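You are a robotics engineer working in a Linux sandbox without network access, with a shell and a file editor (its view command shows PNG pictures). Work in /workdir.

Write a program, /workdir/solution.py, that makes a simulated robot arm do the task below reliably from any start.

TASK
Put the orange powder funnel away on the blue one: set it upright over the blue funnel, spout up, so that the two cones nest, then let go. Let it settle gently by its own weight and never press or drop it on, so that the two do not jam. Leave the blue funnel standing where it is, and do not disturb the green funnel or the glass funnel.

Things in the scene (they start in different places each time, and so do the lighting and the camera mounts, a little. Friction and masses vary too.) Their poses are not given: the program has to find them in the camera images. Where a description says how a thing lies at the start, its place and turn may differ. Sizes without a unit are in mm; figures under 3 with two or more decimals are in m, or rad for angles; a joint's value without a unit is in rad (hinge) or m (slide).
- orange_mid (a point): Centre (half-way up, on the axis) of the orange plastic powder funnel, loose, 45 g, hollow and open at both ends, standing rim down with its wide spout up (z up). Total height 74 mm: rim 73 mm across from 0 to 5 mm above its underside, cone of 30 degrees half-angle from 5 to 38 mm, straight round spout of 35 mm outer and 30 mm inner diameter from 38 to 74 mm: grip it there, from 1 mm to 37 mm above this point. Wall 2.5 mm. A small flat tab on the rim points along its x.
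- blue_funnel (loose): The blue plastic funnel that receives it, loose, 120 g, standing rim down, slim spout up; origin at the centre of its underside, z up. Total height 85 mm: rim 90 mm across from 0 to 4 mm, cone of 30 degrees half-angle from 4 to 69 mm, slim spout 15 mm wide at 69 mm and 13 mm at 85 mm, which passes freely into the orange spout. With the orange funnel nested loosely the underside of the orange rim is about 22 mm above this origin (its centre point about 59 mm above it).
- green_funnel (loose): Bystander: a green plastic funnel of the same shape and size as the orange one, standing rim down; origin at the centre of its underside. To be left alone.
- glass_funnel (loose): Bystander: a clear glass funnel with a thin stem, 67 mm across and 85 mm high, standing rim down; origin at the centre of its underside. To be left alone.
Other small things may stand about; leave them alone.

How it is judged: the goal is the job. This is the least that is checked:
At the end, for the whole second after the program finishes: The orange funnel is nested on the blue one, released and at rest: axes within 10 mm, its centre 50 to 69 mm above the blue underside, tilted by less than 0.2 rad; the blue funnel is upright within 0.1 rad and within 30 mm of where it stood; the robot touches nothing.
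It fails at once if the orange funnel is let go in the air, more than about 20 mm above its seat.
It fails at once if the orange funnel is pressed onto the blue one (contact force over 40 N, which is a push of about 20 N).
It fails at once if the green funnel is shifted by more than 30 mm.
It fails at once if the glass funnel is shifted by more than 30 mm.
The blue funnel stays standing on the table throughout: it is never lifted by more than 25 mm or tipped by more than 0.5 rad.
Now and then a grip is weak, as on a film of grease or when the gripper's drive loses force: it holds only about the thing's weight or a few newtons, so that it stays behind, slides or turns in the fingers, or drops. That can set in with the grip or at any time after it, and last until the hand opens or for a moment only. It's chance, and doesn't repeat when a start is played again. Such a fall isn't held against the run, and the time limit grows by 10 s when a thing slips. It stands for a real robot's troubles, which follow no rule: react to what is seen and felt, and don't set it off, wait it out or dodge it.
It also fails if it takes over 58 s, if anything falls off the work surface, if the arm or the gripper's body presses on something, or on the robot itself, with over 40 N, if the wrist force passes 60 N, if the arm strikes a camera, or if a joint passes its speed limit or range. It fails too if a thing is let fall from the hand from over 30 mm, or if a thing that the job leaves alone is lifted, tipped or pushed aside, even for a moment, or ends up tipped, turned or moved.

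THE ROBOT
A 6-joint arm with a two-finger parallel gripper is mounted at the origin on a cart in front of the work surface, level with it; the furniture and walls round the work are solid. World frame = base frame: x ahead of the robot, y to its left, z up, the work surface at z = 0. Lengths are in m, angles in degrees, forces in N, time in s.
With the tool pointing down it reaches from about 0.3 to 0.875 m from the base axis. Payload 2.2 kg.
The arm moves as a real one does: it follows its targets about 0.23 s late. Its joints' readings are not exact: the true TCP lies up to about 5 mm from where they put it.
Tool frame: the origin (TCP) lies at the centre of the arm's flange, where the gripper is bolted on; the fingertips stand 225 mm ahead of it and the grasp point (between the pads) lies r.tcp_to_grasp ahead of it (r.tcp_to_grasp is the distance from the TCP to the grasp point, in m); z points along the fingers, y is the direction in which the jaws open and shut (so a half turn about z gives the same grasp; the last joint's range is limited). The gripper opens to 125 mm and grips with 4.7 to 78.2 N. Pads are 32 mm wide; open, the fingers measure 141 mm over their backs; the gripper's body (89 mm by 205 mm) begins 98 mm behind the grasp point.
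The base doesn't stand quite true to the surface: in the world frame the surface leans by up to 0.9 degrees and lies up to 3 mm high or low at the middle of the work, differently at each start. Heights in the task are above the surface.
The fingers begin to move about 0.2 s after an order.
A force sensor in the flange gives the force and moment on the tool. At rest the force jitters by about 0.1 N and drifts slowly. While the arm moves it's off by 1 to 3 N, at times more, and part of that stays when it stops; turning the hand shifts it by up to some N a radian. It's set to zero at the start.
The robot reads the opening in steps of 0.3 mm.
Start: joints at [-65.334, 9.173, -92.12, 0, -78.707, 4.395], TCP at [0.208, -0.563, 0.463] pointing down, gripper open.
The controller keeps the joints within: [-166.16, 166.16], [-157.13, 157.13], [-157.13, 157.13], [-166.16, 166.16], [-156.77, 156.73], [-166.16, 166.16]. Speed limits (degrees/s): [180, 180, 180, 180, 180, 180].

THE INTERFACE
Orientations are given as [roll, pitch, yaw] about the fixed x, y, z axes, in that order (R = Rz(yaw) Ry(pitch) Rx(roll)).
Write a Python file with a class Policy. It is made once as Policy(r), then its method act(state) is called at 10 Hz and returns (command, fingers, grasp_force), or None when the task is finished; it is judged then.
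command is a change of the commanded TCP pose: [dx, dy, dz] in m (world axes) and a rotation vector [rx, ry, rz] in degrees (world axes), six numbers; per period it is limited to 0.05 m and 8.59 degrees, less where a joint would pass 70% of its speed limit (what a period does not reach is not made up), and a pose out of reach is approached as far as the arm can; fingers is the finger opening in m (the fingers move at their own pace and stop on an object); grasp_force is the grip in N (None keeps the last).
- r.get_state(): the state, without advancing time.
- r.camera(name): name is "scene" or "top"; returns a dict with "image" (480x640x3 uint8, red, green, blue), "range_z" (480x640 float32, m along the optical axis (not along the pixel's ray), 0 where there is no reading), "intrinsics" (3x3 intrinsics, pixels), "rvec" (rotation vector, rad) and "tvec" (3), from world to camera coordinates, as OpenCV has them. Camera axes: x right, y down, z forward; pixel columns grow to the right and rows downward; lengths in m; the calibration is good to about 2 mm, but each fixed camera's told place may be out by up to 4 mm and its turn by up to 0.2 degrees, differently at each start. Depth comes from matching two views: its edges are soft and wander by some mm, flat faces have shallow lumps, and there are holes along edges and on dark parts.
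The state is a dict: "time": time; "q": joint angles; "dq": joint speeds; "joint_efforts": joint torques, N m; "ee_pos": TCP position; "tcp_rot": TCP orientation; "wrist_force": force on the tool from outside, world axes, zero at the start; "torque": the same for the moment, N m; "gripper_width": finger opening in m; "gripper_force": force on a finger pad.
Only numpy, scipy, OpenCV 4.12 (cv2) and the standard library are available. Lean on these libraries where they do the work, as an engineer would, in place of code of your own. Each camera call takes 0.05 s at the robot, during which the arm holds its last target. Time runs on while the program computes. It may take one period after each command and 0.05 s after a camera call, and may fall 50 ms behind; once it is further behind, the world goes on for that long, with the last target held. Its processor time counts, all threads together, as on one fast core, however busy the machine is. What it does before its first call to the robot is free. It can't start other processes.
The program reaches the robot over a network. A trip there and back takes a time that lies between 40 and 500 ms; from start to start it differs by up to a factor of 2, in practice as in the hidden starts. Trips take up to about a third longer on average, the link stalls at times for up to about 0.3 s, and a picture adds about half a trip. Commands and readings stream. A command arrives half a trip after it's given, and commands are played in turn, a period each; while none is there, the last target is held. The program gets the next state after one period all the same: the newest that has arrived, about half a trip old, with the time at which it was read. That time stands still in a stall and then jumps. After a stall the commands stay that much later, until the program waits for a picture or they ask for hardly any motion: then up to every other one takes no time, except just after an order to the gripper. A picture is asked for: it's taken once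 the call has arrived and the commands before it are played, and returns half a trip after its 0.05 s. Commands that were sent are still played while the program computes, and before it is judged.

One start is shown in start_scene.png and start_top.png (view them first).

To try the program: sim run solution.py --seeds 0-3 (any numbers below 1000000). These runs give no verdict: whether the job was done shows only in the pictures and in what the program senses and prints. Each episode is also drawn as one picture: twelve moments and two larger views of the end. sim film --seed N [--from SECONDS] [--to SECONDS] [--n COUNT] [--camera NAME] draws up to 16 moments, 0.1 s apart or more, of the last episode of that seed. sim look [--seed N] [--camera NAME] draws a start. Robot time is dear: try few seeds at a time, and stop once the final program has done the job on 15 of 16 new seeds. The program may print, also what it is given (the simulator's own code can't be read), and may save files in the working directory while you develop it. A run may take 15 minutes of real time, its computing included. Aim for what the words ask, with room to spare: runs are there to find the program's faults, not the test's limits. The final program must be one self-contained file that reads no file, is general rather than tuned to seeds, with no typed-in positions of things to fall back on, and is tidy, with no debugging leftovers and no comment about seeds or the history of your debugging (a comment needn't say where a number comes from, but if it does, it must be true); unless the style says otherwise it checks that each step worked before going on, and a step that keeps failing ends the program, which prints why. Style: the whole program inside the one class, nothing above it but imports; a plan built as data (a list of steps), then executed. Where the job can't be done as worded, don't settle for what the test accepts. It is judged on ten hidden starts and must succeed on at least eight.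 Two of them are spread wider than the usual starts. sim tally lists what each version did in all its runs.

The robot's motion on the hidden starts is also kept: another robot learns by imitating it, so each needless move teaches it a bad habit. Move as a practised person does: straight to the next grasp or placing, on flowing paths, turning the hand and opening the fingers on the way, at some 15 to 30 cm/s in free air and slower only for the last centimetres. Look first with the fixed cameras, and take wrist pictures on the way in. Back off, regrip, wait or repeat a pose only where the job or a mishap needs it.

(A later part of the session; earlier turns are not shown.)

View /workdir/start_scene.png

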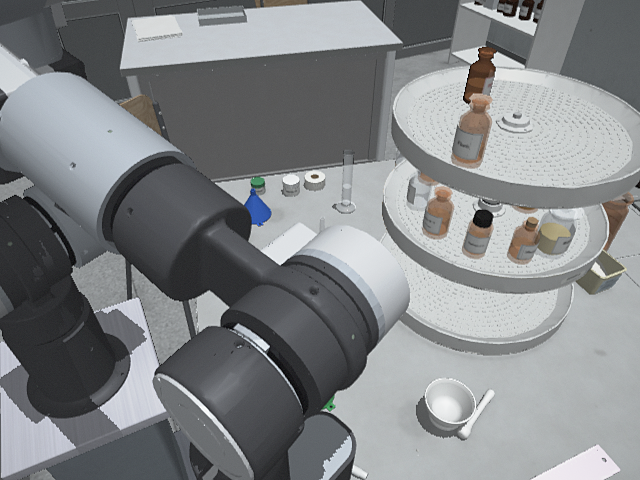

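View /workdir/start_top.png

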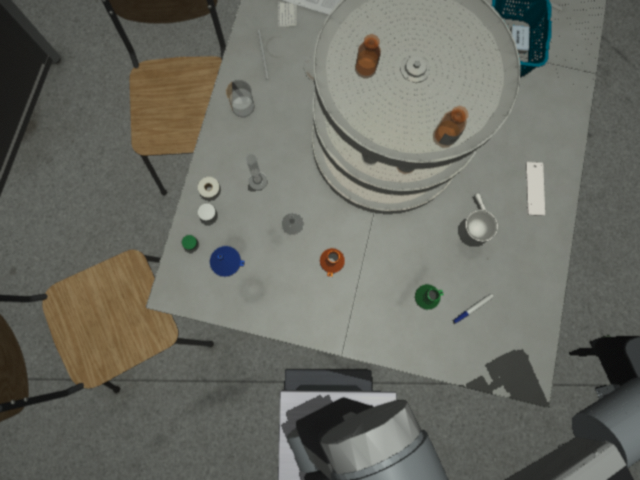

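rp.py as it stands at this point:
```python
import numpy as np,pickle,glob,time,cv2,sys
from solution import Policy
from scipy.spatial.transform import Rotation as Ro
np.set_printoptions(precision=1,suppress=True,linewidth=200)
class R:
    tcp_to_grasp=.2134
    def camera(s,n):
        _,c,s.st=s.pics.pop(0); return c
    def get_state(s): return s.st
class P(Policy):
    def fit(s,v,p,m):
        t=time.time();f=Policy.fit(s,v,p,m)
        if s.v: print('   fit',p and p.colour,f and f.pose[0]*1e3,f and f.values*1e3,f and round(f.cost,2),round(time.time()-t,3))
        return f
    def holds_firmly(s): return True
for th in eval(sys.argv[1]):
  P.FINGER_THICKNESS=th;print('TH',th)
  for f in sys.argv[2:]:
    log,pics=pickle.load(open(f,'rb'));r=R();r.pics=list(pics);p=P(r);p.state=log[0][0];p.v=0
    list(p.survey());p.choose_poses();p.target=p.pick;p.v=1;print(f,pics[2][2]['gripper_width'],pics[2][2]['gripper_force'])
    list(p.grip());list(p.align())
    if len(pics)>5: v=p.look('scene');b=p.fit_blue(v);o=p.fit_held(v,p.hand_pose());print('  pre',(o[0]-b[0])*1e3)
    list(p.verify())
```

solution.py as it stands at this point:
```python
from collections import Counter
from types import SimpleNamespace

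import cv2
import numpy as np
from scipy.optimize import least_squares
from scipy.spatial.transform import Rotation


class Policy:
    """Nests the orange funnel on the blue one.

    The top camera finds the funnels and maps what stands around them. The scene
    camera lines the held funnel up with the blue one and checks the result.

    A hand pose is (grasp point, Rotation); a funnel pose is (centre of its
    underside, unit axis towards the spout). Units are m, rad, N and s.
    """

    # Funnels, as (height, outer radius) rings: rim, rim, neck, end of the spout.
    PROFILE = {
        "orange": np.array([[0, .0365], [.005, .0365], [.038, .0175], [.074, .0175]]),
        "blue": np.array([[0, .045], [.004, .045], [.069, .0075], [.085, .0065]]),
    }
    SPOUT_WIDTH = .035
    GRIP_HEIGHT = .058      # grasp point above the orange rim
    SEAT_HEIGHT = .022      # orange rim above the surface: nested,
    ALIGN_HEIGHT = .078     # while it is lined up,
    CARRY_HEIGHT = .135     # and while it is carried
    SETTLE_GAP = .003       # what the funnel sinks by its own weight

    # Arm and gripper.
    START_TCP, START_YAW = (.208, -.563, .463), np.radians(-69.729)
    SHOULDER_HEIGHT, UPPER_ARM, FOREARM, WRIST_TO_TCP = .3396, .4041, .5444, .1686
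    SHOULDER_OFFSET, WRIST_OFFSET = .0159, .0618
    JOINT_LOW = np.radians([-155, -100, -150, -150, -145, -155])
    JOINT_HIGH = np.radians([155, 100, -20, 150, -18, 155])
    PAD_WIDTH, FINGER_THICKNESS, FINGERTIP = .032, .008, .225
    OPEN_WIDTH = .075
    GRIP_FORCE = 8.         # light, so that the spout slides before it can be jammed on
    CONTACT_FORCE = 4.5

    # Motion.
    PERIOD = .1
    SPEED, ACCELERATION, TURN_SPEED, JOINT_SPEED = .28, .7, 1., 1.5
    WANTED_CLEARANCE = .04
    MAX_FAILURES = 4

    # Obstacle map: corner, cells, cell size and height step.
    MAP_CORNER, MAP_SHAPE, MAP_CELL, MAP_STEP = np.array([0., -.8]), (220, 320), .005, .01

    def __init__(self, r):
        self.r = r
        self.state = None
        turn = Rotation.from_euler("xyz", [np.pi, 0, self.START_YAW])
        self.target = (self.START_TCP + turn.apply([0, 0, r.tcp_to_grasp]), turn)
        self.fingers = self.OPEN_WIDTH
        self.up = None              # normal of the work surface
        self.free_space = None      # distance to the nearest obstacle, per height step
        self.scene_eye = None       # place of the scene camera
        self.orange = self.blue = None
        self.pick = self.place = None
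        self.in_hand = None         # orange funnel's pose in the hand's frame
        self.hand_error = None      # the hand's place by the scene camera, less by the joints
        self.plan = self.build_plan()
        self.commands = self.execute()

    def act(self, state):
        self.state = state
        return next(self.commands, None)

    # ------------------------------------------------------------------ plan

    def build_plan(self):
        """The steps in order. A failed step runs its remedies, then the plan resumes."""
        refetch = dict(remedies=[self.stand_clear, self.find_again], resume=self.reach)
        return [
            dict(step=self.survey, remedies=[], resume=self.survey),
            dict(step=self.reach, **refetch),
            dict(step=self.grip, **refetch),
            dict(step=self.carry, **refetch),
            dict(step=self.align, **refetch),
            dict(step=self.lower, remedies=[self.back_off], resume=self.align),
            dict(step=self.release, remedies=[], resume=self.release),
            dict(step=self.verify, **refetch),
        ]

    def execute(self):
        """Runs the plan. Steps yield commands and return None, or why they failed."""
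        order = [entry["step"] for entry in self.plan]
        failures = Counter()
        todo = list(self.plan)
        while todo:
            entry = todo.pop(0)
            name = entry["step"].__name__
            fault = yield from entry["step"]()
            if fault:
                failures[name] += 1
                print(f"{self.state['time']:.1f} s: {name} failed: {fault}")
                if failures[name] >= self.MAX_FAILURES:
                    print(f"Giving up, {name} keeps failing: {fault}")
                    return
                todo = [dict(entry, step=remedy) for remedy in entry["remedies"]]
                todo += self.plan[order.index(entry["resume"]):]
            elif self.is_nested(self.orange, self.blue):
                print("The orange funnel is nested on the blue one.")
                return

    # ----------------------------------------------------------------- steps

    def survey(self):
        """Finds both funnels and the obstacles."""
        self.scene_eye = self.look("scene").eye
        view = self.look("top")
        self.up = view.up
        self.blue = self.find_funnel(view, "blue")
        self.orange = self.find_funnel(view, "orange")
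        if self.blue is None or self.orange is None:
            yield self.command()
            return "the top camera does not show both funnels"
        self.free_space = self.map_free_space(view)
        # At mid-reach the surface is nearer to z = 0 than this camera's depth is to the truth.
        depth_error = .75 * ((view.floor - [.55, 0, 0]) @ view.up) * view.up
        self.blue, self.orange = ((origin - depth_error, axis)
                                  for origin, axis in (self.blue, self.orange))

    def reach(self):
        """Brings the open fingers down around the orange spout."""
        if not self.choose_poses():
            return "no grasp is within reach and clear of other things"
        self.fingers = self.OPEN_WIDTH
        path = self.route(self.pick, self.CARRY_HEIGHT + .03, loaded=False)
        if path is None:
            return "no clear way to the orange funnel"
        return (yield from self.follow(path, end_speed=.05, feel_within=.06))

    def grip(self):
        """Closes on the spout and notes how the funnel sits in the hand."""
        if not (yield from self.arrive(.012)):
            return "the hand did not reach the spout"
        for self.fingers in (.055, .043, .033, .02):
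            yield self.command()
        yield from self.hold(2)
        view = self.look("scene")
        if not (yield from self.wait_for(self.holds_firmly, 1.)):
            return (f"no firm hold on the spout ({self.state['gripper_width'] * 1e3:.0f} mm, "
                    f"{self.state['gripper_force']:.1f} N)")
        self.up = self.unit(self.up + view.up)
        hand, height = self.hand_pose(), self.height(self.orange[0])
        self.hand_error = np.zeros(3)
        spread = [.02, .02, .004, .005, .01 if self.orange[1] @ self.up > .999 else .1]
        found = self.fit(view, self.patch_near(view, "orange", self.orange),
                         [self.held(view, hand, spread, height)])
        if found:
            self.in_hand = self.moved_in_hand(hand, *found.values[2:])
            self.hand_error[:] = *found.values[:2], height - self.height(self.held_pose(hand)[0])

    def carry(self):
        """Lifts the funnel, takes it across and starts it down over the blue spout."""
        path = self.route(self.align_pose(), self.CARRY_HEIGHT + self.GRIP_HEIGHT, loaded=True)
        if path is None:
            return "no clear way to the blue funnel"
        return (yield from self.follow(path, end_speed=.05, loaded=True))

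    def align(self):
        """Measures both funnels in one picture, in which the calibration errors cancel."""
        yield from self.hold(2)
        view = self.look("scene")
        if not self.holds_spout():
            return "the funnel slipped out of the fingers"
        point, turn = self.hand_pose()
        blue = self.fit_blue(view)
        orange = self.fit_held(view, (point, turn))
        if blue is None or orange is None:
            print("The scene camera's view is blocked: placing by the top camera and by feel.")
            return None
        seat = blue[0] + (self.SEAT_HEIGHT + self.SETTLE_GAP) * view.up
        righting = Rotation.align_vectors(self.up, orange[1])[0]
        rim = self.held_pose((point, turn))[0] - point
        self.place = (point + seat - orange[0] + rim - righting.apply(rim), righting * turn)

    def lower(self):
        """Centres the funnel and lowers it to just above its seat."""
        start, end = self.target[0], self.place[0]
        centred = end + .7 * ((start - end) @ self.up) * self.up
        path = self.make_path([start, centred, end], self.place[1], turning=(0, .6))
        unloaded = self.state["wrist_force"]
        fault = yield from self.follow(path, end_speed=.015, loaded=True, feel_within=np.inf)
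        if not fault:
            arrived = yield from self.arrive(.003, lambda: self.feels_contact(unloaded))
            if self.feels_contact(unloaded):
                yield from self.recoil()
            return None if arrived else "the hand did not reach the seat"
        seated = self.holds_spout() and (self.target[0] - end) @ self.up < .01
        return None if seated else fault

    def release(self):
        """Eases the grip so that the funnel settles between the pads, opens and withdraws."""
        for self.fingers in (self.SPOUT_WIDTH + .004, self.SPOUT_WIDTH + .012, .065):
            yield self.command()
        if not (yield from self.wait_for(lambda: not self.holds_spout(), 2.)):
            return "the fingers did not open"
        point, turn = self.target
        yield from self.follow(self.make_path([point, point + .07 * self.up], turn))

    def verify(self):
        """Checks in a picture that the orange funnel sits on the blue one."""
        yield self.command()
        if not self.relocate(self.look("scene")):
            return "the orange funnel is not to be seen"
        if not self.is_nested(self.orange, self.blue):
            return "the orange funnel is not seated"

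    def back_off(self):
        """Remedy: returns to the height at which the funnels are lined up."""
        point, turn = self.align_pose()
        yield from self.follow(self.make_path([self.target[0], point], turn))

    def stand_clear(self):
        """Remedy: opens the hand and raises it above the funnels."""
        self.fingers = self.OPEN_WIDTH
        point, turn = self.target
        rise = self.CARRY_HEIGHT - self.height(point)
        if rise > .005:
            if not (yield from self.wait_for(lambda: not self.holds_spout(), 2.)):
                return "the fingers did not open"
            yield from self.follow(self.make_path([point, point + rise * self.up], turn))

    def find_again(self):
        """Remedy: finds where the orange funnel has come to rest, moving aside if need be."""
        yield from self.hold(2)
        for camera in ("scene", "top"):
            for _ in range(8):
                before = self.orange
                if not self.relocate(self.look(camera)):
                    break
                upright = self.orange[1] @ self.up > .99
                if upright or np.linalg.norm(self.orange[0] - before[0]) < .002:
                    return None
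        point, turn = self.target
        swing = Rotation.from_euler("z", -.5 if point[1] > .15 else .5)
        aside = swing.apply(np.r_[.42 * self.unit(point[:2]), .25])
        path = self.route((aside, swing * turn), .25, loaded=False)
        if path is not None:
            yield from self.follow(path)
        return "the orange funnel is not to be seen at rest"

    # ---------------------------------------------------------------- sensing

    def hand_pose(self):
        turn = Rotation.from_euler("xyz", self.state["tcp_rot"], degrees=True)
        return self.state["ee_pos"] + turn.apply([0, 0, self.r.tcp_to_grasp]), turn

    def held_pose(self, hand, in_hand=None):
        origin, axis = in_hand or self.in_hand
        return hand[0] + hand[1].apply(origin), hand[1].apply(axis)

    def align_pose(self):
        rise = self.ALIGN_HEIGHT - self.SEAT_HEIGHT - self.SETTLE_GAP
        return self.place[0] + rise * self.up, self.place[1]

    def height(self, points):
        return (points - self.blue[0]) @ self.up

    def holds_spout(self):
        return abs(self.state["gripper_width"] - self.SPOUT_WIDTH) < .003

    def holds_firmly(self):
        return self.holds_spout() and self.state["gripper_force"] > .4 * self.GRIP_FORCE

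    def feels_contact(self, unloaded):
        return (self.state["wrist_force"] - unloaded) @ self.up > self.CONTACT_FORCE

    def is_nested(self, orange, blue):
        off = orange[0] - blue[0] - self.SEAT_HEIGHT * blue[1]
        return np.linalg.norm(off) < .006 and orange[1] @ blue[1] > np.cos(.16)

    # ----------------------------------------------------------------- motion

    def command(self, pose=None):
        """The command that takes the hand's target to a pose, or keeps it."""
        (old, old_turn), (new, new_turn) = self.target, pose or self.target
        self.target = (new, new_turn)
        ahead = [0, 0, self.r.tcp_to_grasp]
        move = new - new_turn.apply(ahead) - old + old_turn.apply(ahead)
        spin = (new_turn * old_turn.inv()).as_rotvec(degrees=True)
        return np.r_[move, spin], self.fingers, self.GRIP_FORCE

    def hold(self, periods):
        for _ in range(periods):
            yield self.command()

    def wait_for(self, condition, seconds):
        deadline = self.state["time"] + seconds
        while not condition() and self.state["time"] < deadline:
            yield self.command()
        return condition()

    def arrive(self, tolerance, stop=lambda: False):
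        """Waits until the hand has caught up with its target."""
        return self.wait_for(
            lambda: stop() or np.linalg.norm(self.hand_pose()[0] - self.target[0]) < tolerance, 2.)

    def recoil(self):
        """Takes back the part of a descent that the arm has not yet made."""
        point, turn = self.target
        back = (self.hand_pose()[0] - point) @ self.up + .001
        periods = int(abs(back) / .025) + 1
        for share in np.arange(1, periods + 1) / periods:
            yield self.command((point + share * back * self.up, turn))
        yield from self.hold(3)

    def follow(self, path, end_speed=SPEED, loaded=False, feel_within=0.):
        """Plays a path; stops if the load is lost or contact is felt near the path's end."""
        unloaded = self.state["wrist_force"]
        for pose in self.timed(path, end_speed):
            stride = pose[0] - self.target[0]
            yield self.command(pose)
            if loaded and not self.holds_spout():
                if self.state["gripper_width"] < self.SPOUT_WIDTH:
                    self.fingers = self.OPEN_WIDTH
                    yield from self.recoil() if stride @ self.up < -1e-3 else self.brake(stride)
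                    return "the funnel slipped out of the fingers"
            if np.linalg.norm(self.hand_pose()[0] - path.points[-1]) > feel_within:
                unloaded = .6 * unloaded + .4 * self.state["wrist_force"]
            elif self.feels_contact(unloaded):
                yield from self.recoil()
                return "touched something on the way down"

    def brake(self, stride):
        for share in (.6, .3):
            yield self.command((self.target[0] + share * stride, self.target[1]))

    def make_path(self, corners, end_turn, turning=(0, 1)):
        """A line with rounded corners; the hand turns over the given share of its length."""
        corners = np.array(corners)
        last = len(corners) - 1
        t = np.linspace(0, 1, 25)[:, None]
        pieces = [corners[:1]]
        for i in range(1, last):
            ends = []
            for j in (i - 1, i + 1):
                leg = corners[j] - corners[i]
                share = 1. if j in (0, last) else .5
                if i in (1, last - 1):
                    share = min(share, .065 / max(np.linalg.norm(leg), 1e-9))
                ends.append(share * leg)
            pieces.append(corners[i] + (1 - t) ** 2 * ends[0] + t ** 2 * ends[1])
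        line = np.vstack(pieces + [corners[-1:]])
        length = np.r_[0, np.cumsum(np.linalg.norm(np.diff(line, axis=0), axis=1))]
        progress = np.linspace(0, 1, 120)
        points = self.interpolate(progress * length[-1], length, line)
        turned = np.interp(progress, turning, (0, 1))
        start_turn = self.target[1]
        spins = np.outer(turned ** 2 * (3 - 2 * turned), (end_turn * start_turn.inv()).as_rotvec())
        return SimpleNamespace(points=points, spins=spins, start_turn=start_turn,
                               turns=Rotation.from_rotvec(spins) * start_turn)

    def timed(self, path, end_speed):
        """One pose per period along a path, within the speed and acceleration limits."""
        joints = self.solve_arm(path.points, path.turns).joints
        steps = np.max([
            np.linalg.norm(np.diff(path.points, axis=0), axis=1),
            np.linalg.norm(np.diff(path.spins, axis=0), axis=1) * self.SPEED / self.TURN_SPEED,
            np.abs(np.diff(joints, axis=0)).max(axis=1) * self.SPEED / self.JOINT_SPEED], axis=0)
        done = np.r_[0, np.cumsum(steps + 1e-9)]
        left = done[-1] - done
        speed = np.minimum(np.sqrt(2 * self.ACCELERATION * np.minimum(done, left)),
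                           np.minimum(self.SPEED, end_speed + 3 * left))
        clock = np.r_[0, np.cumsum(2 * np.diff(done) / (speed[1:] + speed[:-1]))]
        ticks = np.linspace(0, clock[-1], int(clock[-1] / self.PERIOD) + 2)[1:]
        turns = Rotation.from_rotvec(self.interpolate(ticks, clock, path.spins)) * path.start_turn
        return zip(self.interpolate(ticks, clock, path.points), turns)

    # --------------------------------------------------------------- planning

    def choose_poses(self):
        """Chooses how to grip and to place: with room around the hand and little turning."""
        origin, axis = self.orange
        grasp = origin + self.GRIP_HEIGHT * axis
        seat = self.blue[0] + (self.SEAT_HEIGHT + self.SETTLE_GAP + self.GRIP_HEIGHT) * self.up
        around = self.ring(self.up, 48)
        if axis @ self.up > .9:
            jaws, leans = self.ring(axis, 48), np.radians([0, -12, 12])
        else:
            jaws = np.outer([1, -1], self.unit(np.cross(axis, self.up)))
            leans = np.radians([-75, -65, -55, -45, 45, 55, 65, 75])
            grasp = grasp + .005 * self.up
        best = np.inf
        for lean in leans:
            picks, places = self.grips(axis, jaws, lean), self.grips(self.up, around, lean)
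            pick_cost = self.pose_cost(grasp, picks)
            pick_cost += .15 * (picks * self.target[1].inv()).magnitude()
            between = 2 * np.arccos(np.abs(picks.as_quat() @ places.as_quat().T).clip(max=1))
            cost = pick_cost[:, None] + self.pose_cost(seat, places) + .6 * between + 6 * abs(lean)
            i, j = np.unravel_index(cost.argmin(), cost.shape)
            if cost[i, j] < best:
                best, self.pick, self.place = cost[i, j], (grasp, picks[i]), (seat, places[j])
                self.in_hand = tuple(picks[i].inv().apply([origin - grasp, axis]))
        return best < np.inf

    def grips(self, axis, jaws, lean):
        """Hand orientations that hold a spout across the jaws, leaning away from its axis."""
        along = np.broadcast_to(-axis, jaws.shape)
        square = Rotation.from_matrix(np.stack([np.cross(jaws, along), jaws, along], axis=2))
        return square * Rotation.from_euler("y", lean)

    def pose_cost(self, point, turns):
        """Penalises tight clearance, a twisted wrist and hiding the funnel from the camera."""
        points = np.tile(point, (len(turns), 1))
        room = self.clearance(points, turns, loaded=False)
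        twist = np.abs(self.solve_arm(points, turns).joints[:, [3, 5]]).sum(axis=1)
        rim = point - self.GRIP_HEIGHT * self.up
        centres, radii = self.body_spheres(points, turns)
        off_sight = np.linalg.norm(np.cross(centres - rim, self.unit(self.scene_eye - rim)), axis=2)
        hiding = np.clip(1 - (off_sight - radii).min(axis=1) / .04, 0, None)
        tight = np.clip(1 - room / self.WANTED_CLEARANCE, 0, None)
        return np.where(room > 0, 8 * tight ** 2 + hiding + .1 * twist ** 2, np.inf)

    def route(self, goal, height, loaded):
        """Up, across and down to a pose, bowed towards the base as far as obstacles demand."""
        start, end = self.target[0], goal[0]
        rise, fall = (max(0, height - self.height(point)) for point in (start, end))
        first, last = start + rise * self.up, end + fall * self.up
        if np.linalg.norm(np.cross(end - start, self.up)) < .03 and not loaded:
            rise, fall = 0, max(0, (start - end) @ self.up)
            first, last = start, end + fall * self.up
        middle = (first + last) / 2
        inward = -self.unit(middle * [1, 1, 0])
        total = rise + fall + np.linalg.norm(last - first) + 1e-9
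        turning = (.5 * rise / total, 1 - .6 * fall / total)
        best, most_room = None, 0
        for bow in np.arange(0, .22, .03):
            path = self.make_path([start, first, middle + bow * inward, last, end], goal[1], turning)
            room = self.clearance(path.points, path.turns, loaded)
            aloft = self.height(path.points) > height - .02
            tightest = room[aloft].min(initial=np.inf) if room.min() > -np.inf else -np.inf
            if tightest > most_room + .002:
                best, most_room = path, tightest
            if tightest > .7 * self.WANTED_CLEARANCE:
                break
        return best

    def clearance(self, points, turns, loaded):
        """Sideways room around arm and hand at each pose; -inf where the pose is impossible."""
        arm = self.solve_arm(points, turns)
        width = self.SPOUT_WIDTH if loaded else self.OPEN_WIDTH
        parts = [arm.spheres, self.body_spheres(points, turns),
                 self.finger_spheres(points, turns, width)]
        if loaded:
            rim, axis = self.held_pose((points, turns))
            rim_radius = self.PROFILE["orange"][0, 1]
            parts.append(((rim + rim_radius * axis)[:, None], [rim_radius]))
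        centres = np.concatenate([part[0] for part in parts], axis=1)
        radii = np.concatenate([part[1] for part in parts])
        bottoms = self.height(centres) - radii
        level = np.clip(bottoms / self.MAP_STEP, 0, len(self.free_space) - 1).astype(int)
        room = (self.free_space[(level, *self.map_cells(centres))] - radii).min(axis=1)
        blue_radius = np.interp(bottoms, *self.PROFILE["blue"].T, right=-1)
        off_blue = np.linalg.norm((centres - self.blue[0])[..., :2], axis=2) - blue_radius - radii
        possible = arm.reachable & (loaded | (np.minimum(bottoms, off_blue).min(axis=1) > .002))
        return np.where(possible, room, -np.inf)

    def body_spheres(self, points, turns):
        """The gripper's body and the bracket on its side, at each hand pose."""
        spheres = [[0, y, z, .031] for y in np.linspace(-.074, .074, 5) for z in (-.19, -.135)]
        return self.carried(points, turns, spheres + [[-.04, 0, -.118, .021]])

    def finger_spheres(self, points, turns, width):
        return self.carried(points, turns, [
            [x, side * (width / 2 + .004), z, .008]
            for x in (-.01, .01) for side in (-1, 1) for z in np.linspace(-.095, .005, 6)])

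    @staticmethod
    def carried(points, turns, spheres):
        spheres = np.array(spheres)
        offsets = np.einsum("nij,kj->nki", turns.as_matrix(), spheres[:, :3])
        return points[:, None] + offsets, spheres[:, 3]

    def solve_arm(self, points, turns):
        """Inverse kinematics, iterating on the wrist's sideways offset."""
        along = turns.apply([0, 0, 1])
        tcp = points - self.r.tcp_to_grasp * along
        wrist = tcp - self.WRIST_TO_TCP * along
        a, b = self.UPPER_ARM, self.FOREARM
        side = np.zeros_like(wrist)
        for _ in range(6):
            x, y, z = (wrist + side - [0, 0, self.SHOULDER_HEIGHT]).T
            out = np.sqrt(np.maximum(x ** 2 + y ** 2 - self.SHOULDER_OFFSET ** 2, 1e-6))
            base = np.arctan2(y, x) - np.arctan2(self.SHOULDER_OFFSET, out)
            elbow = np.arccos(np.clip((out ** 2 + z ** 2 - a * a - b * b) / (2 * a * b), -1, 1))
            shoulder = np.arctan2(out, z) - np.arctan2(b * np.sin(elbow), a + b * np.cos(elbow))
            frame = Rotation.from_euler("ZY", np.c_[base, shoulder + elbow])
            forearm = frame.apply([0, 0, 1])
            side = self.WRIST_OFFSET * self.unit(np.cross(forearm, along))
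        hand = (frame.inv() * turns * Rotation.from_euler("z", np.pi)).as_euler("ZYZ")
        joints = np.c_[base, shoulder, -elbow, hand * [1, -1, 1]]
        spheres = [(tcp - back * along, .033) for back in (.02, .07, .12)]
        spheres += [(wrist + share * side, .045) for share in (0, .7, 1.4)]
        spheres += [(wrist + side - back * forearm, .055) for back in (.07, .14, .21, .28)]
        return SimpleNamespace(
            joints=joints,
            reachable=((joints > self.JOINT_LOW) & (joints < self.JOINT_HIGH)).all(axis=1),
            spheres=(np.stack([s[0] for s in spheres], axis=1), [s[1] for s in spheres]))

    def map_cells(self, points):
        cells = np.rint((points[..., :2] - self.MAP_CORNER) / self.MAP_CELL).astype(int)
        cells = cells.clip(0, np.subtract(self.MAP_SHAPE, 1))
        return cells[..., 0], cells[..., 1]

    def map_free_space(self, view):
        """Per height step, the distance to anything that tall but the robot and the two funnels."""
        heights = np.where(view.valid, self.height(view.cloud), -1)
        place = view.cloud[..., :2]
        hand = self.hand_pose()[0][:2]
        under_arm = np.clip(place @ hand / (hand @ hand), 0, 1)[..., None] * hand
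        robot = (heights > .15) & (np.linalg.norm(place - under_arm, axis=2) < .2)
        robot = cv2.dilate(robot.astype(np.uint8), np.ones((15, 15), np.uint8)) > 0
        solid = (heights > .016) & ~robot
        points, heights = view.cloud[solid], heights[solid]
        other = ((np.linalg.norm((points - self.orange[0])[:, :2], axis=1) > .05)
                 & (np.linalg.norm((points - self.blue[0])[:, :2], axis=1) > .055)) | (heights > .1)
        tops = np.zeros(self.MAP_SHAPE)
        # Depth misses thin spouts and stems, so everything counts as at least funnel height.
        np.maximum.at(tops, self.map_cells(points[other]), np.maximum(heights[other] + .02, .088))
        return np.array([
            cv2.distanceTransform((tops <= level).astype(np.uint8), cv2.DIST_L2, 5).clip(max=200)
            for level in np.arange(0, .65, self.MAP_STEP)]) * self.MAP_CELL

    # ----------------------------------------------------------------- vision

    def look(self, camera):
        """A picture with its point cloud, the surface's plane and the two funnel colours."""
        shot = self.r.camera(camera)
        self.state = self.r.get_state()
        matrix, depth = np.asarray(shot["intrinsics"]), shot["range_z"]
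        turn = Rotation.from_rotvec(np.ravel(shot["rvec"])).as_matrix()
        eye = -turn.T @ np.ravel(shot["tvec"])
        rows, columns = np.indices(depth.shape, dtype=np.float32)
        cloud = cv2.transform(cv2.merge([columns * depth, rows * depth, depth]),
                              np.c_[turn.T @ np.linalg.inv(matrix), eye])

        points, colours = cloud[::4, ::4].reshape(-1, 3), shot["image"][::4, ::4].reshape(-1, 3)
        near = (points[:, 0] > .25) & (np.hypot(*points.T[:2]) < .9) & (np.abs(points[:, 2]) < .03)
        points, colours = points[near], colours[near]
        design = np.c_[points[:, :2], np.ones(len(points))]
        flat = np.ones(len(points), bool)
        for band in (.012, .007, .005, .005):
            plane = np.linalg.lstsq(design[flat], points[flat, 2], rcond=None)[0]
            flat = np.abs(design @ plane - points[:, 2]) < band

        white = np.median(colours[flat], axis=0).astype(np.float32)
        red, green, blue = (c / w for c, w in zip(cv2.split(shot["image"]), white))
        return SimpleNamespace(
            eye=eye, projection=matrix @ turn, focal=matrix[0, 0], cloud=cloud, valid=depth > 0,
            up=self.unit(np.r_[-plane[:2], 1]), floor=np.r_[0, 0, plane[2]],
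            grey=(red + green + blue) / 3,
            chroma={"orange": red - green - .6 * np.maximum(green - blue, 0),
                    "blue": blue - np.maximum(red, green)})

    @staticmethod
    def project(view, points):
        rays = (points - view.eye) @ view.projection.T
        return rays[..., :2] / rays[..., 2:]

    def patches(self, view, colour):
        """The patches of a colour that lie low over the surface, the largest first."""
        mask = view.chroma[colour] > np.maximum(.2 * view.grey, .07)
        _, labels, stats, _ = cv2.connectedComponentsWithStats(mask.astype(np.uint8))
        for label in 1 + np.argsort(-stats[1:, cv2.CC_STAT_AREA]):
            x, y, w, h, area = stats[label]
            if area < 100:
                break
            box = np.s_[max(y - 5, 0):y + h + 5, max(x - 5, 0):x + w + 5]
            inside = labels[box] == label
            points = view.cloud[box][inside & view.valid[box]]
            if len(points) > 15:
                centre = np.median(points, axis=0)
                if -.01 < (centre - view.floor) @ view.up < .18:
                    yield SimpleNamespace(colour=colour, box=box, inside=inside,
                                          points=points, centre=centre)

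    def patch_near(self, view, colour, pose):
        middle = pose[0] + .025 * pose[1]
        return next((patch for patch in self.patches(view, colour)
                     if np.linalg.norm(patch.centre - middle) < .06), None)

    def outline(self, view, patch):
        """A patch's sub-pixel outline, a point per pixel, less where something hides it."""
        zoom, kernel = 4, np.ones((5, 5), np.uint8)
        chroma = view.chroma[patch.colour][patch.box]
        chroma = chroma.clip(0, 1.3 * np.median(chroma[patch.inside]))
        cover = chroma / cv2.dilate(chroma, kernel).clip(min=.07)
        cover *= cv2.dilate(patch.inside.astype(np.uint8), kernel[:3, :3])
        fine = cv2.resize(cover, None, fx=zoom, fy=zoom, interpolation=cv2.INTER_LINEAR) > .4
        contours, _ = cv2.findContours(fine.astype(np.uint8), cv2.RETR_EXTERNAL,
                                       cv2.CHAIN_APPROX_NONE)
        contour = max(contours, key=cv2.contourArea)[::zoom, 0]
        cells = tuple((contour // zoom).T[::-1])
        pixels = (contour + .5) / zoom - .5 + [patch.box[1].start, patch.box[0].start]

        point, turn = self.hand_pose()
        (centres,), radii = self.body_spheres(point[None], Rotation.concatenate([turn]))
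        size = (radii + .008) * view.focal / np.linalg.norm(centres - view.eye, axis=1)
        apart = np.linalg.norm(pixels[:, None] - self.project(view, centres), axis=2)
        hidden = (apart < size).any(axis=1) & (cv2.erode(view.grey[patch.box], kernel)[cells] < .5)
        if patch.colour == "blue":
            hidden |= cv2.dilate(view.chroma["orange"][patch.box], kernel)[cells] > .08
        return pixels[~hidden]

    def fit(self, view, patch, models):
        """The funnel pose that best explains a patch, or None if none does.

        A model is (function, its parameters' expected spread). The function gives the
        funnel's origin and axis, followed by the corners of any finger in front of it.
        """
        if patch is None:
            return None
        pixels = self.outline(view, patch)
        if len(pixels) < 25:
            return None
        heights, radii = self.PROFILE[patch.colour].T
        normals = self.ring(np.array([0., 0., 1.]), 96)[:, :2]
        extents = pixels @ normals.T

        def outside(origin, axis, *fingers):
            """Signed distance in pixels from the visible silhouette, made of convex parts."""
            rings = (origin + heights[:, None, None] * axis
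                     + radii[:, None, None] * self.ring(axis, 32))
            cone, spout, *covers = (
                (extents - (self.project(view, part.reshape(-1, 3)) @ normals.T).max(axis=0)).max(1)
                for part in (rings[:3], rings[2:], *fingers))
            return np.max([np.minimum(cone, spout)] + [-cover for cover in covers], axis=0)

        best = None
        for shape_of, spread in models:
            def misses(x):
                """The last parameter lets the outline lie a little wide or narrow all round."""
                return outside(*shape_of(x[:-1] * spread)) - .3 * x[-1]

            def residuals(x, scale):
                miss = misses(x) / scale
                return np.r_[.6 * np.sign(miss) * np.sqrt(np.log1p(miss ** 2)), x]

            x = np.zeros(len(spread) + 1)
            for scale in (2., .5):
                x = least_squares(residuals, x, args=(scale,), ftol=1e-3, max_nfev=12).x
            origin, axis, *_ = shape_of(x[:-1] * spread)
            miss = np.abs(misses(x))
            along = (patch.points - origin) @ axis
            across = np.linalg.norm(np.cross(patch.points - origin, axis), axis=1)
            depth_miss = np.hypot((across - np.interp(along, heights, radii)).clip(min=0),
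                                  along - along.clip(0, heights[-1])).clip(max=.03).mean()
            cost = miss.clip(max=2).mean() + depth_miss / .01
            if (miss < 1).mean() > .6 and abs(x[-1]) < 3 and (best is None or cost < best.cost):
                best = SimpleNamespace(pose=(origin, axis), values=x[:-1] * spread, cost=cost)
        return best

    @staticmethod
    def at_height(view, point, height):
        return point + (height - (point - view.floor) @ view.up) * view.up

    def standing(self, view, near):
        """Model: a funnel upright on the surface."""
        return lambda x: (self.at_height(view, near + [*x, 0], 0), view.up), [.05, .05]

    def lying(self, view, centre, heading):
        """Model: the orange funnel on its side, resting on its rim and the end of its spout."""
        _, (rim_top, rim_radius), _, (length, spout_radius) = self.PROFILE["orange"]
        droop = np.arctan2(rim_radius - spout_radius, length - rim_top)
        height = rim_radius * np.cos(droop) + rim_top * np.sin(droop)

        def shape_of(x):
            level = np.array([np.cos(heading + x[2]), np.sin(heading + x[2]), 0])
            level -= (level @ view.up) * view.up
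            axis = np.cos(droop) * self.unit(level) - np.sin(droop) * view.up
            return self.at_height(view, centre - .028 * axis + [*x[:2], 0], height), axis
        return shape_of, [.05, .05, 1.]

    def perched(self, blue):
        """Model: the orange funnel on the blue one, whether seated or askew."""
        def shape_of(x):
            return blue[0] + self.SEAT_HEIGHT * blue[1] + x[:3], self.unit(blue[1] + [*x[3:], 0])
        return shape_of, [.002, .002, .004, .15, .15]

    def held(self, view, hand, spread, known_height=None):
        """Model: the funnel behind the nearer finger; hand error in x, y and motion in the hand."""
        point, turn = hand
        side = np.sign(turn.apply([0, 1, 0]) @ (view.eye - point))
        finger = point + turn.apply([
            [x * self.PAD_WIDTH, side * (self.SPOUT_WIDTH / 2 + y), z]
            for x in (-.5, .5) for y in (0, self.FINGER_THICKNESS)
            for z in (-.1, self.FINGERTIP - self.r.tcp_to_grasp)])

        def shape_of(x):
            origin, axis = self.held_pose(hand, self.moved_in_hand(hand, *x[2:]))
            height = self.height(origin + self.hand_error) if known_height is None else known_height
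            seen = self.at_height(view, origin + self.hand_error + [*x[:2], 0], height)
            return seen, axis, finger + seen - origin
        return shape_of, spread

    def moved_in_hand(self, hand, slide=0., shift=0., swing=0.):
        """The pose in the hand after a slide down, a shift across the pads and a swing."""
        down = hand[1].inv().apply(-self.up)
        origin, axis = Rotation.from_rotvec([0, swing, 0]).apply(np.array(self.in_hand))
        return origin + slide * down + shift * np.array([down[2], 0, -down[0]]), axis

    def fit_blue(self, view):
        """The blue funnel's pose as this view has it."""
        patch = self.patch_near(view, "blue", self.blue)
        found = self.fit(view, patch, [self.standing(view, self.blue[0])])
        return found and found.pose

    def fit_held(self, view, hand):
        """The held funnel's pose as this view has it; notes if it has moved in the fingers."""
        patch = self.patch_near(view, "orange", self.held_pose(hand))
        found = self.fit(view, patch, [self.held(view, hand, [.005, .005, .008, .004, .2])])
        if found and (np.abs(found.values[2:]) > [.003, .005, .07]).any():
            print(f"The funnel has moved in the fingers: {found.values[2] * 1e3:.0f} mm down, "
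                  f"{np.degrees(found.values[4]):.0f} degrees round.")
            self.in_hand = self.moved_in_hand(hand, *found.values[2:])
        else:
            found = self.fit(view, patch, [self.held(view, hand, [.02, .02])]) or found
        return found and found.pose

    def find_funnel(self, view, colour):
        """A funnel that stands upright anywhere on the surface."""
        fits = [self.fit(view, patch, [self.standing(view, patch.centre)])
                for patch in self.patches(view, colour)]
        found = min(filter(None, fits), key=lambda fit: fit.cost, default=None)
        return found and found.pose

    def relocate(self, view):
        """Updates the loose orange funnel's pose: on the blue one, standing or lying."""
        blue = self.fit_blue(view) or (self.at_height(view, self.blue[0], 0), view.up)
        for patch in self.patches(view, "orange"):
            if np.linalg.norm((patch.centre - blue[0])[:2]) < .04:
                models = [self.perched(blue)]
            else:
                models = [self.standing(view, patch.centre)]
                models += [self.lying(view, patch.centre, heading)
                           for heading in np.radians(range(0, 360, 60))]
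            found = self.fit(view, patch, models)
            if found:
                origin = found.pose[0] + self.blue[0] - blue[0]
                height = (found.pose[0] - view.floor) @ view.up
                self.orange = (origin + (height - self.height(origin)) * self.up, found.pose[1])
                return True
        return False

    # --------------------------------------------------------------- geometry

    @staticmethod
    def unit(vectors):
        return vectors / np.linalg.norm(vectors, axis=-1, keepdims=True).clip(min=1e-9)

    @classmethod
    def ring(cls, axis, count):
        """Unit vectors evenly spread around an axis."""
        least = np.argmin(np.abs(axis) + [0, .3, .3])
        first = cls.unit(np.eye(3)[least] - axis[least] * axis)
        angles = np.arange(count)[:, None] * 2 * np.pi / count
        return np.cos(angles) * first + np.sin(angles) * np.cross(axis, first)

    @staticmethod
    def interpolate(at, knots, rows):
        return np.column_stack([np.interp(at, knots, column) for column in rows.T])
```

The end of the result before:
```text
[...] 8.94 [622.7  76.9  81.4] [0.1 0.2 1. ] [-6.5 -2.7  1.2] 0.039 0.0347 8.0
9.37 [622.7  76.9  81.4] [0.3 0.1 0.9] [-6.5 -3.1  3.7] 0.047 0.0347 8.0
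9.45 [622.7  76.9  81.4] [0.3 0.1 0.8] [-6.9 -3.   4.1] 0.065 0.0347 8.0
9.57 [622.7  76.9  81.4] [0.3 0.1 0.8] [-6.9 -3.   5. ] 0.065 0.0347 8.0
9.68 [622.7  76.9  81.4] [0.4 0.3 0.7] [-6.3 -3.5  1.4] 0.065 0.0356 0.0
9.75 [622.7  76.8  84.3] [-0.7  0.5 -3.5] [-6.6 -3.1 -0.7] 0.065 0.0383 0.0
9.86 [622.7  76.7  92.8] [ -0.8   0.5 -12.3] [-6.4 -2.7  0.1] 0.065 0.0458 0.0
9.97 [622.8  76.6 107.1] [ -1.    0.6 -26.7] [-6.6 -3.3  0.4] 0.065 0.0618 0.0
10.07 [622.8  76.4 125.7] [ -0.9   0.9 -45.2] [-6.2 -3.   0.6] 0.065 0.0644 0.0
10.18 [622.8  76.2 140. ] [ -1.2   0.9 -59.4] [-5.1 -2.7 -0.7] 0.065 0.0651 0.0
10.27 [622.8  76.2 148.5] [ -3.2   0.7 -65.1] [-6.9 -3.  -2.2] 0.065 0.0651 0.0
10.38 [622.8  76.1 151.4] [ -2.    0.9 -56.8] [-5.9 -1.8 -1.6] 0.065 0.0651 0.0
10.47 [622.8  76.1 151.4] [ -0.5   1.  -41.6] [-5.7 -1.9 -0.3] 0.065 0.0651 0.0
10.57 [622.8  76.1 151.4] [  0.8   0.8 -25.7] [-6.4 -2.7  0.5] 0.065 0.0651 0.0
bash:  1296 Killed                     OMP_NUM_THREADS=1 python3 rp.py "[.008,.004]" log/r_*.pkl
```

```bash
cd /workdir; sed -i 's/    def holds_firmly(s): return True/    def wait_for(s,c,t):\n        yield\n        return True/' rp.py; OMP_NUM_THREADS=1 timeout 100 python3 rp.py "[.008,.004]" log/r_*.pkl
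```

```text
TH 0.008
log/r_443_121.pkl 0.034989 8.000540882349014
   fit orange [455.6 322.9  -1.7] [ 2.3 12.9  2.9 -7.8 -2. ] 0.58 0.021
   fit blue [439.8 128.5  -4.2] [-4.7  6.4] 0.51 0.007
   fit orange [438.9 133.5  74.4] [ 1.5  0.3  0.4 -0.3 -5.3] 0.72 0.012
   fit orange [439.1 133.1  74.8] [ 1.1 -0.1] 0.71 0.007
   fit blue [440.  129.   -4.6] [-4.6  6.9] 0.66 0.007
   fit orange [439.2 128.4  19.8] [ 1.3 -1.7  0.3  0.2 -5.6] 0.64 0.012
   fit orange [439.3 128.2  20.1] [ 1.3 -2. ] 0.63 0.008
  pre [-0.7 -0.9 24.7]
   fit blue [439.9 128.8  -4.4] [-4.7  6.7] 0.66 0.007
   fit orange [439.9 128.6  17.8] [  0.1   0.1   0.1 -25.9 -17.4] 0.56 0.009
log/r_481_-356.pkl 0.034989 8.000052744755521
   fit orange [572.2  60.5  -6.4] [ 8.1  8.3  4.1 -1.9 -1.9] 0.47 0.013
   fit blue [ 487.6 -357.2   -5.5] [ 6.6 -1. ] 0.46 0.006
   fit orange [ 490.3 -351.5   72.6] [ 1.4 -3.7  1.2 -0.8  3.3] 0.72 0.014
   fit orange [ 490.  -351.9   73.8] [ 0.5 -4.2] 0.71 0.009
   fit blue [ 487.5 -355.1   -5.6] [6.5 1.1] 0.36 0.006
   fit orange [ 488.7 -353.4   17.5] [ 1.  -5.1  1.9 -0.8  7.8] 0.74 0.015
   fit orange [ 488.2 -354.    19.5] [ 0.1 -5.8] 0.7 0.009
  pre [ 0.7  1.  25.1]
   fit blue [ 487.6 -354.6   -5.7] [6.6 1.6] 0.59 0.006
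   fit orange [ 487.9 -354.6   16.5] [ 0.   0.1  0.2 20.2 25.4] 0.56 0.009
log/r_589_-244.pkl 0.034335 7.995984712033533
   fit orange [554.9 -54.1  -7. ] [ 5.9  4.   5.9 -4.1  0.3] 0.46 0.015
   fit blue [ 592.4 -239.1   -6.9] [1.8 4.7] 0.57 0.007
   fit orange [ 593.7 -239.    70.1] [1.5 2.5 2.4 0.5 2.1] 0.89 0.013
   fit orange [ 592.5 -240.3   72.5] [1.  1.3] 0.78 0.008
   fit blue [ 592.3 -239.2   -6.7] [1.6 4.6] 0.61 0.007
   fit orange [ 593.9 -238.8   14.6] [0.9 0.6 3.5 0.9 9.9] 0.82 0.013
The funnel has moved in the fingers: 4 mm down, 1 degrees round.
  pre [ 1.7  0.4 21.3]
   fit blue [ 592.4 -239.1   -6.7] [1.7 4.7] 0.59 0.007
   fit orange [ 592.2 -239.5   15.2] [  0.3  -0.3  -0.1 -13.1 -30.8] 0.49 0.008
log/r_620_78.pkl 0.034662 7.999336353968829
   fit orange [ 507.2 -218.8   -2.3] [ 4.9  4.1  3.5 -6.7 -2. ] 0.44 0.015
   fit blue [620.2  82.6   0.9] [-1.1  5.1] 0.61 0.006
   fit orange [619.7  85.4  80.8] [ 1.4  4.2 -0.6 -0.8  3.7] 0.58 0.015
   fit orange [620.1  85.9  80.3] [1.3 4.7] 0.62 0.008
   fit blue [621.6  86.5   0.7] [0.4 9. ] 0.65 0.007
   fit orange [621.8  85.5  23.1] [ 0.5  3.7 -0.3 -0.2 -1.6] 0.43 0.014
   fit orange [622.1  85.8  22.8] [0.5 4. ] 0.45 0.007
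  pre [ 0.5 -0.8 22.1]
   fit blue [621.6  86.5   0.9] [0.4 9. ] 0.66 0.007
   fit orange [622.  86.  23.] [  0.4  -0.2   0.1 -12.5 -11.7] 0.46 0.009
TH 0.004
log/r_443_121.pkl 0.034989 8.000540882349014
   fit orange [455.6 322.8  -1.7] [ 2.4 12.8  0.2 -7.9 -2.1] 0.57 0.019
   fit blue [439.8 128.5  -4.2] [-4.7  6.4] 0.51 0.007
   fit orange [438.6 132.5  75.2] [ 1.4 -0.5 -0.4 -0.5 -5. ] 0.64 0.014
   fit orange [439.1 132.9  74.8] [ 1.1 -0.2] 0.69 0.008
   fit blue [440.  129.   -4.6] [-4.6  6.9] 0.66 0.007
   fit orange [438.8 127.2  20.9] [ 1.3 -2.7 -0.8 -0.1 -4.8] 0.58 0.012
   fit orange [439.2 127.8  20.1] [ 1.3 -2.1] 0.62 0.008
  pre [-0.7 -1.2 24.7]
   fit blue [439.9 128.8  -4.4] [-4.7  6.7] 0.66 0.007
   fit orange [439.9 128.6  17.8] [  0.1   0.1   0.1 -25.9 -17.4] 0.56 0.009
log/r_481_-356.pkl 0.034989 8.000052744755521
   fit orange [572.2  60.5  -6.4] [ 8.2  8.2 -0.  -2.  -1.4] 0.46 0.015
   fit blue [ 487.6 -357.2   -5.5] [ 6.6 -1. ] 0.46 0.007
   fit orange [ 488.5 -353.6   77.5] [ 0.4 -5.7 -3.6 -1.7  5.6] 0.65 0.016
The funnel has moved in the fingers: -4 mm down, 0 degrees round.
   fit blue [ 487.5 -355.1   -5.6] [6.5 1.1] 0.36 0.006
   fit orange [ 486.9 -355.8   23.3] [-0.1 -7.2 -0.2 -0.2  6. ] 0.64 0.017
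   fit orange [ 486.8 -355.7   23.1] [ 0.  -7.2] 0.64 0.01
  pre [-0.7 -0.7 28.7]
   fit blue [ 487.6 -354.6   -5.7] [6.6 1.6] 0.59 0.006
   fit orange [ 487.9 -354.6   16.5] [ 0.   0.1  0.2 20.2 25.4] 0.56 0.009
log/r_589_-244.pkl 0.034335 7.995984712033533
   fit orange [554.8 -54.2  -7. ] [ 6.8  4.2  2.1 -5.1  0.3] 0.43 0.013
   fit blue [ 592.4 -239.1   -6.9] [1.8 4.7] 0.57 0.007
   fit orange [ 591.6 -241.4   74.1] [ 0.5  0.4 -1.7 -0.6  4. ] 0.69 0.011
   fit orange [ 592.4 -240.5   72.5] [1.  1.2] 0.77 0.008
   fit blue [ 592.3 -239.2   -6.7] [1.6 4.6] 0.61 0.007
   fit orange [ 591.4 -241.7   19.7] [-0.1 -1.8 -1.6 -0.5 11. ] 0.59 0.013
   fit orange [ 592.  -240.9   18.1] [ 0.6 -1. ] 0.64 0.007
  pre [-0.3 -1.7 24.8]
   fit blue [ 592.4 -239.1   -6.7] [1.7 4.7] 0.59 0.006
   fit orange [ 592.2 -239.5   15.2] [  0.3  -0.3  -0.1 -13.1 -30.8] 0.49 0.008
log/r_620_78.pkl 0.034662 7.999336353968829
   fit orange [ 507.1 -218.8   -2.3] [ 5.2  4.  -2.4 -7.  -1.7] 0.43 0.014
   fit blue [620.2  82.6   0.9] [-1.1  5.1] 0.61 0.006
   fit orange [620.9  87.7  78.7] [ 2.5  6.7  1.6 -0.5  3.5] 0.74 0.014
   fit orange [620.3  86.3  80.3] [1.5 5.2] 0.66 0.008
   fit blue [621.6  86.5   0.7] [0.4 9. ] 0.65 0.007
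   fit orange [622.8  87.2  21.4] [ 1.2  5.6  1.4  0.1 -1.9] 0.56 0.016
   fit orange [622.2  86.1  22.8] [0.7 4.4] 0.5 0.008
  pre [ 0.6 -0.5 22.1]
   fit blue [621.6  86.5   0.9] [0.4 9. ] 0.66 0.006
   fit orange [622.  86.  23.] [  0.4  -0.2   0.1 -12.5 -11.7] 0.46 0.009
```

```bash
cd /workdir; cat > ed.py <<'E'
s=open('solution.py').read()
def rep(a,b):
    global s
    assert s.count(a)==1,a
    s=s.replace(a,b); open('solution.py','w').write(s)
def between(a,b,new):
    global s
    i=s.index(a);j=s.index(b,i);s=s[:i]+new+s[j:]; open('solution.py','w').write(s)
E
python3 - <<'E'
from ed import *
rep('.032, .008, .225','.032, .0065, .225')
rep('''    GRIP_FORCE = 8.         # light, so that the spout slides before it can be jammed on
''','''    GRIP_FORCE = 10.
    SEATING_GRIP_FORCE = 5.  # light, so that the spout slides before it can be jammed on
''')
rep('''        self.fingers = self.OPEN_WIDTH
        self.up = None''','''        self.fingers, self.force = self.OPEN_WIDTH, self.GRIP_FORCE
        self.up = None''')
rep('self.fingers, self.GRIP_FORCE\n','self.fingers, self.force\n')
rep('''        if not (yield from self.arrive(.012)):
            return "the hand did not reach the spout"
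        for self.fingers in (.055, .043, .033, .02):''','''        if not (yield from self.arrive(.035)):
            return "the hand did not reach the spout"
        self.force = self.GRIP_FORCE
        for self.fingers in (.058, .048, .04, .033, .02):''')
rep('''        unloaded = self.state["wrist_force"]
        fault = yield''','''        unloaded = self.state["wrist_force"]
        self.force = self.SEATING_GRIP_FORCE
        fault = yield''')
rep('self.arrive(.003,','self.arrive(.006,')
E
rm log/r_*; cat solution.py devtail.py > dev.py;  sim run dev.py --seeds 4-9
```

```text
seed 4: stopped at 8.78 s: the program stopped with an error, or used up its computing time (8.78 s, 0.17 s of it while the program computed)
  peaks (forces smoothed over 0.04 s; joint_speed as a share of its limit): {'wrist_N': 2.28, 'joint_speed': 0.2}
  printed:
    Traceback (most recent call last):
      File "/workdir/dev.py", line 786, in act
        c=Base.act(s,st)
      File "/workdir/dev.py", line 71, in act
        return next(self.commands, None)
      File "/workdir/dev.py", line 97, in execute
        fault = yield from entry["step"]()
                ^^^^^^^^^^^^^^^^^^^^^^^^^^
      File "/workdir/dev.py", line 797, in lower
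        print('shift',None if s.scene_shift is None else s.scene_shift*1e3,'move',(s.place[0]-s.target[0])*1e3,s.pick[1].as_euler('xyz',degrees=True),s.place[1].as_euler('xyz',degrees=True))
                              ^^^^^^^^^^^^^
    AttributeError: 'Policy' object has no attribute 'scene_shift'
    0.4 fit blue [479.9 -10.8  -1.6] [ 6.4 -1.6] 0.42
    0.4 fit orange [618.3 271.6  -3.7] [10.5  6.1] 0.58
    6.0 fit orange [618.4 274.5   2.3] [-3.5  5.3 -0.6  4.4  1.4] 0.43
    8.7 fit blue [480.3 -10.9   4.9] [ 0.4 -0.2] 0.59
    8.7 fit orange [483.7  -7.6  83.3] [ 2.  -0.2  0.7  0.6  0.5] 0.56
    8.7 fit orange [483.4  -7.9  84.1] [ 2.1 -0.8] 0.56
seed 5: stopped at 7.68 s: the program stopped with an error, or used up its computing time (7.68 s, 0.15 s of it while the program computed)
  peaks (forces smoothed over 0.04 s; joint_speed as a share of its limit): {'wrist_N': 2.95, 'joint_speed': 0.18}
  printed:
    Traceback (most recent call last):
      File "/workdir/dev.py", line 786, in act
        c=Base.act(s,st)
      File "/workdir/dev.py", line 71, in act
        return next(self.commands, None)
      File "/workdir/dev.py", line 97, in execute
        fault = yield from entry["step"]()
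                ^^^^^^^^^^^^^^^^^^^^^^^^^^
      File "/workdir/dev.py", line 797, in lower
        print('shift',None if s.scene_shift is None else s.scene_shift*1e3,'move',(s.place[0]-s.target[0])*1e3,s.pick[1].as_euler('xyz',degrees=True),s.place[1].as_euler('xyz',degrees=True))
                              ^^^^^^^^^^^^^
    AttributeError: 'Policy' object has no attribute 'scene_shift'
    0.8 fit blue [550.5 134.4   3.5] [9.  2.2] 0.46
    0.8 fit orange [ 475.4 -100.8    0.6] [ 7.8 -7. ] 0.23
    5.0 fit orange [481.  -98.1  -4.6] [4.4 4.  4.4 1.8 0.1] 0.49
    7.6 fit blue [553.4 136.9  -1.3] [2.9 2.5] 0.48
    7.6 fit orange [555.1 139.   77. ] [-1.5  3.3  0.9 -0.8 18.6] 0.71
    7.6 fit orange [554.6 138.7  77.8] [-1.8  2.7] 0.69
seed 6: stopped at 7.37 s: the program stopped with an error, or used up its computing time (7.37 s, 0.15 s of it while the program computed)
  peaks (forces smoothed over 0.04 s; joint_speed as a share of its limit): {'wrist_N': 2.13, 'joint_speed': 0.16}
  printed:
    Traceback (most recent call last):
      File "/workdir/dev.py", line 786, in act
        c=Base.act(s,st)
      File "/workdir/dev.py", line 71, in act
        return next(self.commands, None)
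      File "/workdir/dev.py", line 97, in execute
        fault = yield from entry["step"]()
                ^^^^^^^^^^^^^^^^^^^^^^^^^^
      File "/workdir/dev.py", line 797, in lower
        print('shift',None if s.scene_shift is None else s.scene_shift*1e3,'move',(s.place[0]-s.target[0])*1e3,s.pick[1].as_euler('xyz',degrees=True),s.place[1].as_euler('xyz',degrees=True))
                              ^^^^^^^^^^^^^
    AttributeError: 'Policy' object has no attribute 'scene_shift'
    0.4 fit blue [567.3 129.6   4.6] [7.5 3.2] 0.48
    0.4 fit orange [ 555.  -252.1    4.5] [  9.4 -11.2] 0.41
    4.4 fit orange [ 555.6 -249.8    3.7] [ 7.1  2.3  2.3 -6.4 -4.4] 0.43
    7.3 fit blue [568.1 132.5   4.2] [0.8 2.9] 0.51
    7.3 fit orange [566.4 133.1  83.7] [-1.9  1.9 -0.1  0.1 -9.6] 0.61
    7.3 fit orange [566.7 133.2  83.6] [-2.  2.] 0.63
seed 7: stopped at 6.87 s: the program stopped with an error, or used up its computing time (6.87 s, 0.17 s of it while the program computed)
  peaks (forces smoothed over 0.04 s; joint_speed as a share of its limit): {'wrist_N': 4.87, 'joint_speed': 0.18}
  printed:
    Traceback (most recent call last):
      File "/workdir/dev.py", line 786, in act
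        c=Base.act(s,st)
      File "/workdir/dev.py", line 71, in act
        return next(self.commands, None)
      File "/workdir/dev.py", line 97, in execute
        fault = yield from entry["step"]()
                ^^^^^^^^^^^^^^^^^^^^^^^^^^
      File "/workdir/dev.py", line 797, in lower
        print('shift',None if s.scene_shift is None else s.scene_shift*1e3,'move',(s.place[0]-s.target[0])*1e3,s.pick[1].as_euler('xyz',degrees=True),s.place[1].as_euler('xyz',degrees=True))
                              ^^^^^^^^^^^^^
    AttributeError: 'Policy' object has no attribute 'scene_shift'
    0.5 fit blue [558.3  61.8   5. ] [ 7.3 -1.4] 0.35
    0.5 fit orange [ 422.2 -204.5    0. ] [ 4.  -8.2] 0.39
    4.1 fit orange [ 423.9 -202.3   -3.3] [1.3 2.5 2.5 0.3 0. ] 0.31
    6.8 fit blue [556.1  61.8   1. ] [-2.2  0. ] 0.67
    6.8 fit orange [559.2  66.4  79.7] [ 0.   3.6  0.4  0.4 -7.1] 0.58
    6.8 fit orange [559.1  66.   80.1] [-0.1  3.3] 0.57
seed 8: stopped at 9.37 s: the program stopped with an error, or used up its computing time (9.37 s, 0.1 s of it while the program computed)
  peaks (forces smoothed over 0.04 s; joint_speed as a share of its limit): {'wrist_N': 3.05, 'joint_speed': 0.27}
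  printed:
    Traceback (most recent call last):
      File "/workdir/dev.py", line 786, in act
        c=Base.act(s,st)
      File "/workdir/dev.py", line 71, in act
        return next(self.commands, None)
      File "/workdir/dev.py", line 97, in execute
        fault = yield from entry["step"]()
                ^^^^^^^^^^^^^^^^^^^^^^^^^^
      File "/workdir/dev.py", line 797, in lower
        print('shift',None if s.scene_shift is None else s.scene_shift*1e3,'move',(s.place[0]-s.target[0])*1e3,s.pick[1].as_euler('xyz',degrees=True),s.place[1].as_euler('xyz',degrees=True))
                              ^^^^^^^^^^^^^
    AttributeError: 'Policy' object has no attribute 'scene_shift'
    0.7 fit blue [ 412.9 -204.9    0.8] [ 3.1 -7.7] 0.38
    0.7 fit orange [374.8 237.6   0.7] [4.9 6.2] 0.18
    6.0 fit orange [377.8 235.5   4.8] [ 6.1 -1.5  2.7 -3.3  1. ] 0.48
    9.3 fit blue [ 416.9 -205.6    5.4] [ 4.1 -0.7] 0.55
    9.3 fit orange [ 418.  -204.1   83.1] [1.1 2.3 1.3 0.  6.8] 0.4
    9.3 fit orange [ 417.5 -204.8   84.4] [1.  1.7] 0.38
seed 9: stopped at 7.29 s: the program stopped with an error, or used up its computing time (7.29 s, 0.1 s of it while the program computed)
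  peaks (forces smoothed over 0.04 s; joint_speed as a share of its limit): {'wrist_N': 2.86, 'joint_speed': 0.17}
  printed:
    Traceback (most recent call last):
      File "/workdir/dev.py", line 786, in act
        c=Base.act(s,st)
      File "/workdir/dev.py", line 71, in act
        return next(self.commands, None)
      File "/workdir/dev.py", line 97, in execute
        fault = yield from entry["step"]()
                ^^^^^^^^^^^^^^^^^^^^^^^^^^
      File "/workdir/dev.py", line 797, in lower
        print('shift',None if s.scene_shift is None else s.scene_shift*1e3,'move',(s.place[0]-s.target[0])*1e3,s.pick[1].as_euler('xyz',degrees=True),s.place[1].as_euler('xyz',degrees=True))
                              ^^^^^^^^^^^^^
    AttributeError: 'Policy' object has no attribute 'scene_shift'
    0.5 fit blue [599.   84.6  -1.3] [ 9.  -0.1] 0.4
    0.5 fit orange [ 554.9 -117.6    0.3] [10.1 -8.8] 0.3
    4.8 fit orange [ 550.2 -108.8   -1.5] [ 4.7  7.3  3.4 -9.5 -3.2] 0.46
    7.2 fit blue [594.3  90.9  -2.5] [-4.7  6.3] 0.5
    7.2 fit orange [594.4  96.   77. ] [-0.2  3.  -0.2 -0.3 -1.2] 0.7
    7.2 fit orange [594.6  96.2  76.8] [-0.4  3.2] 0.72
seed 4 drawn, picture: /workdir/pics/film_15_4.png
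seed 5 drawn, picture: /workdir/pics/film_15_5.png
seed 6 drawn, picture: /workdir/pics/film_15_6.png
seed 7 drawn, picture: /workdir/pics/film_15_7.png
seed 8 drawn, picture: /workdir/pics/film_15_8.png
seed 9 drawn, picture: /workdir/pics/film_15_9.png
6 run
```

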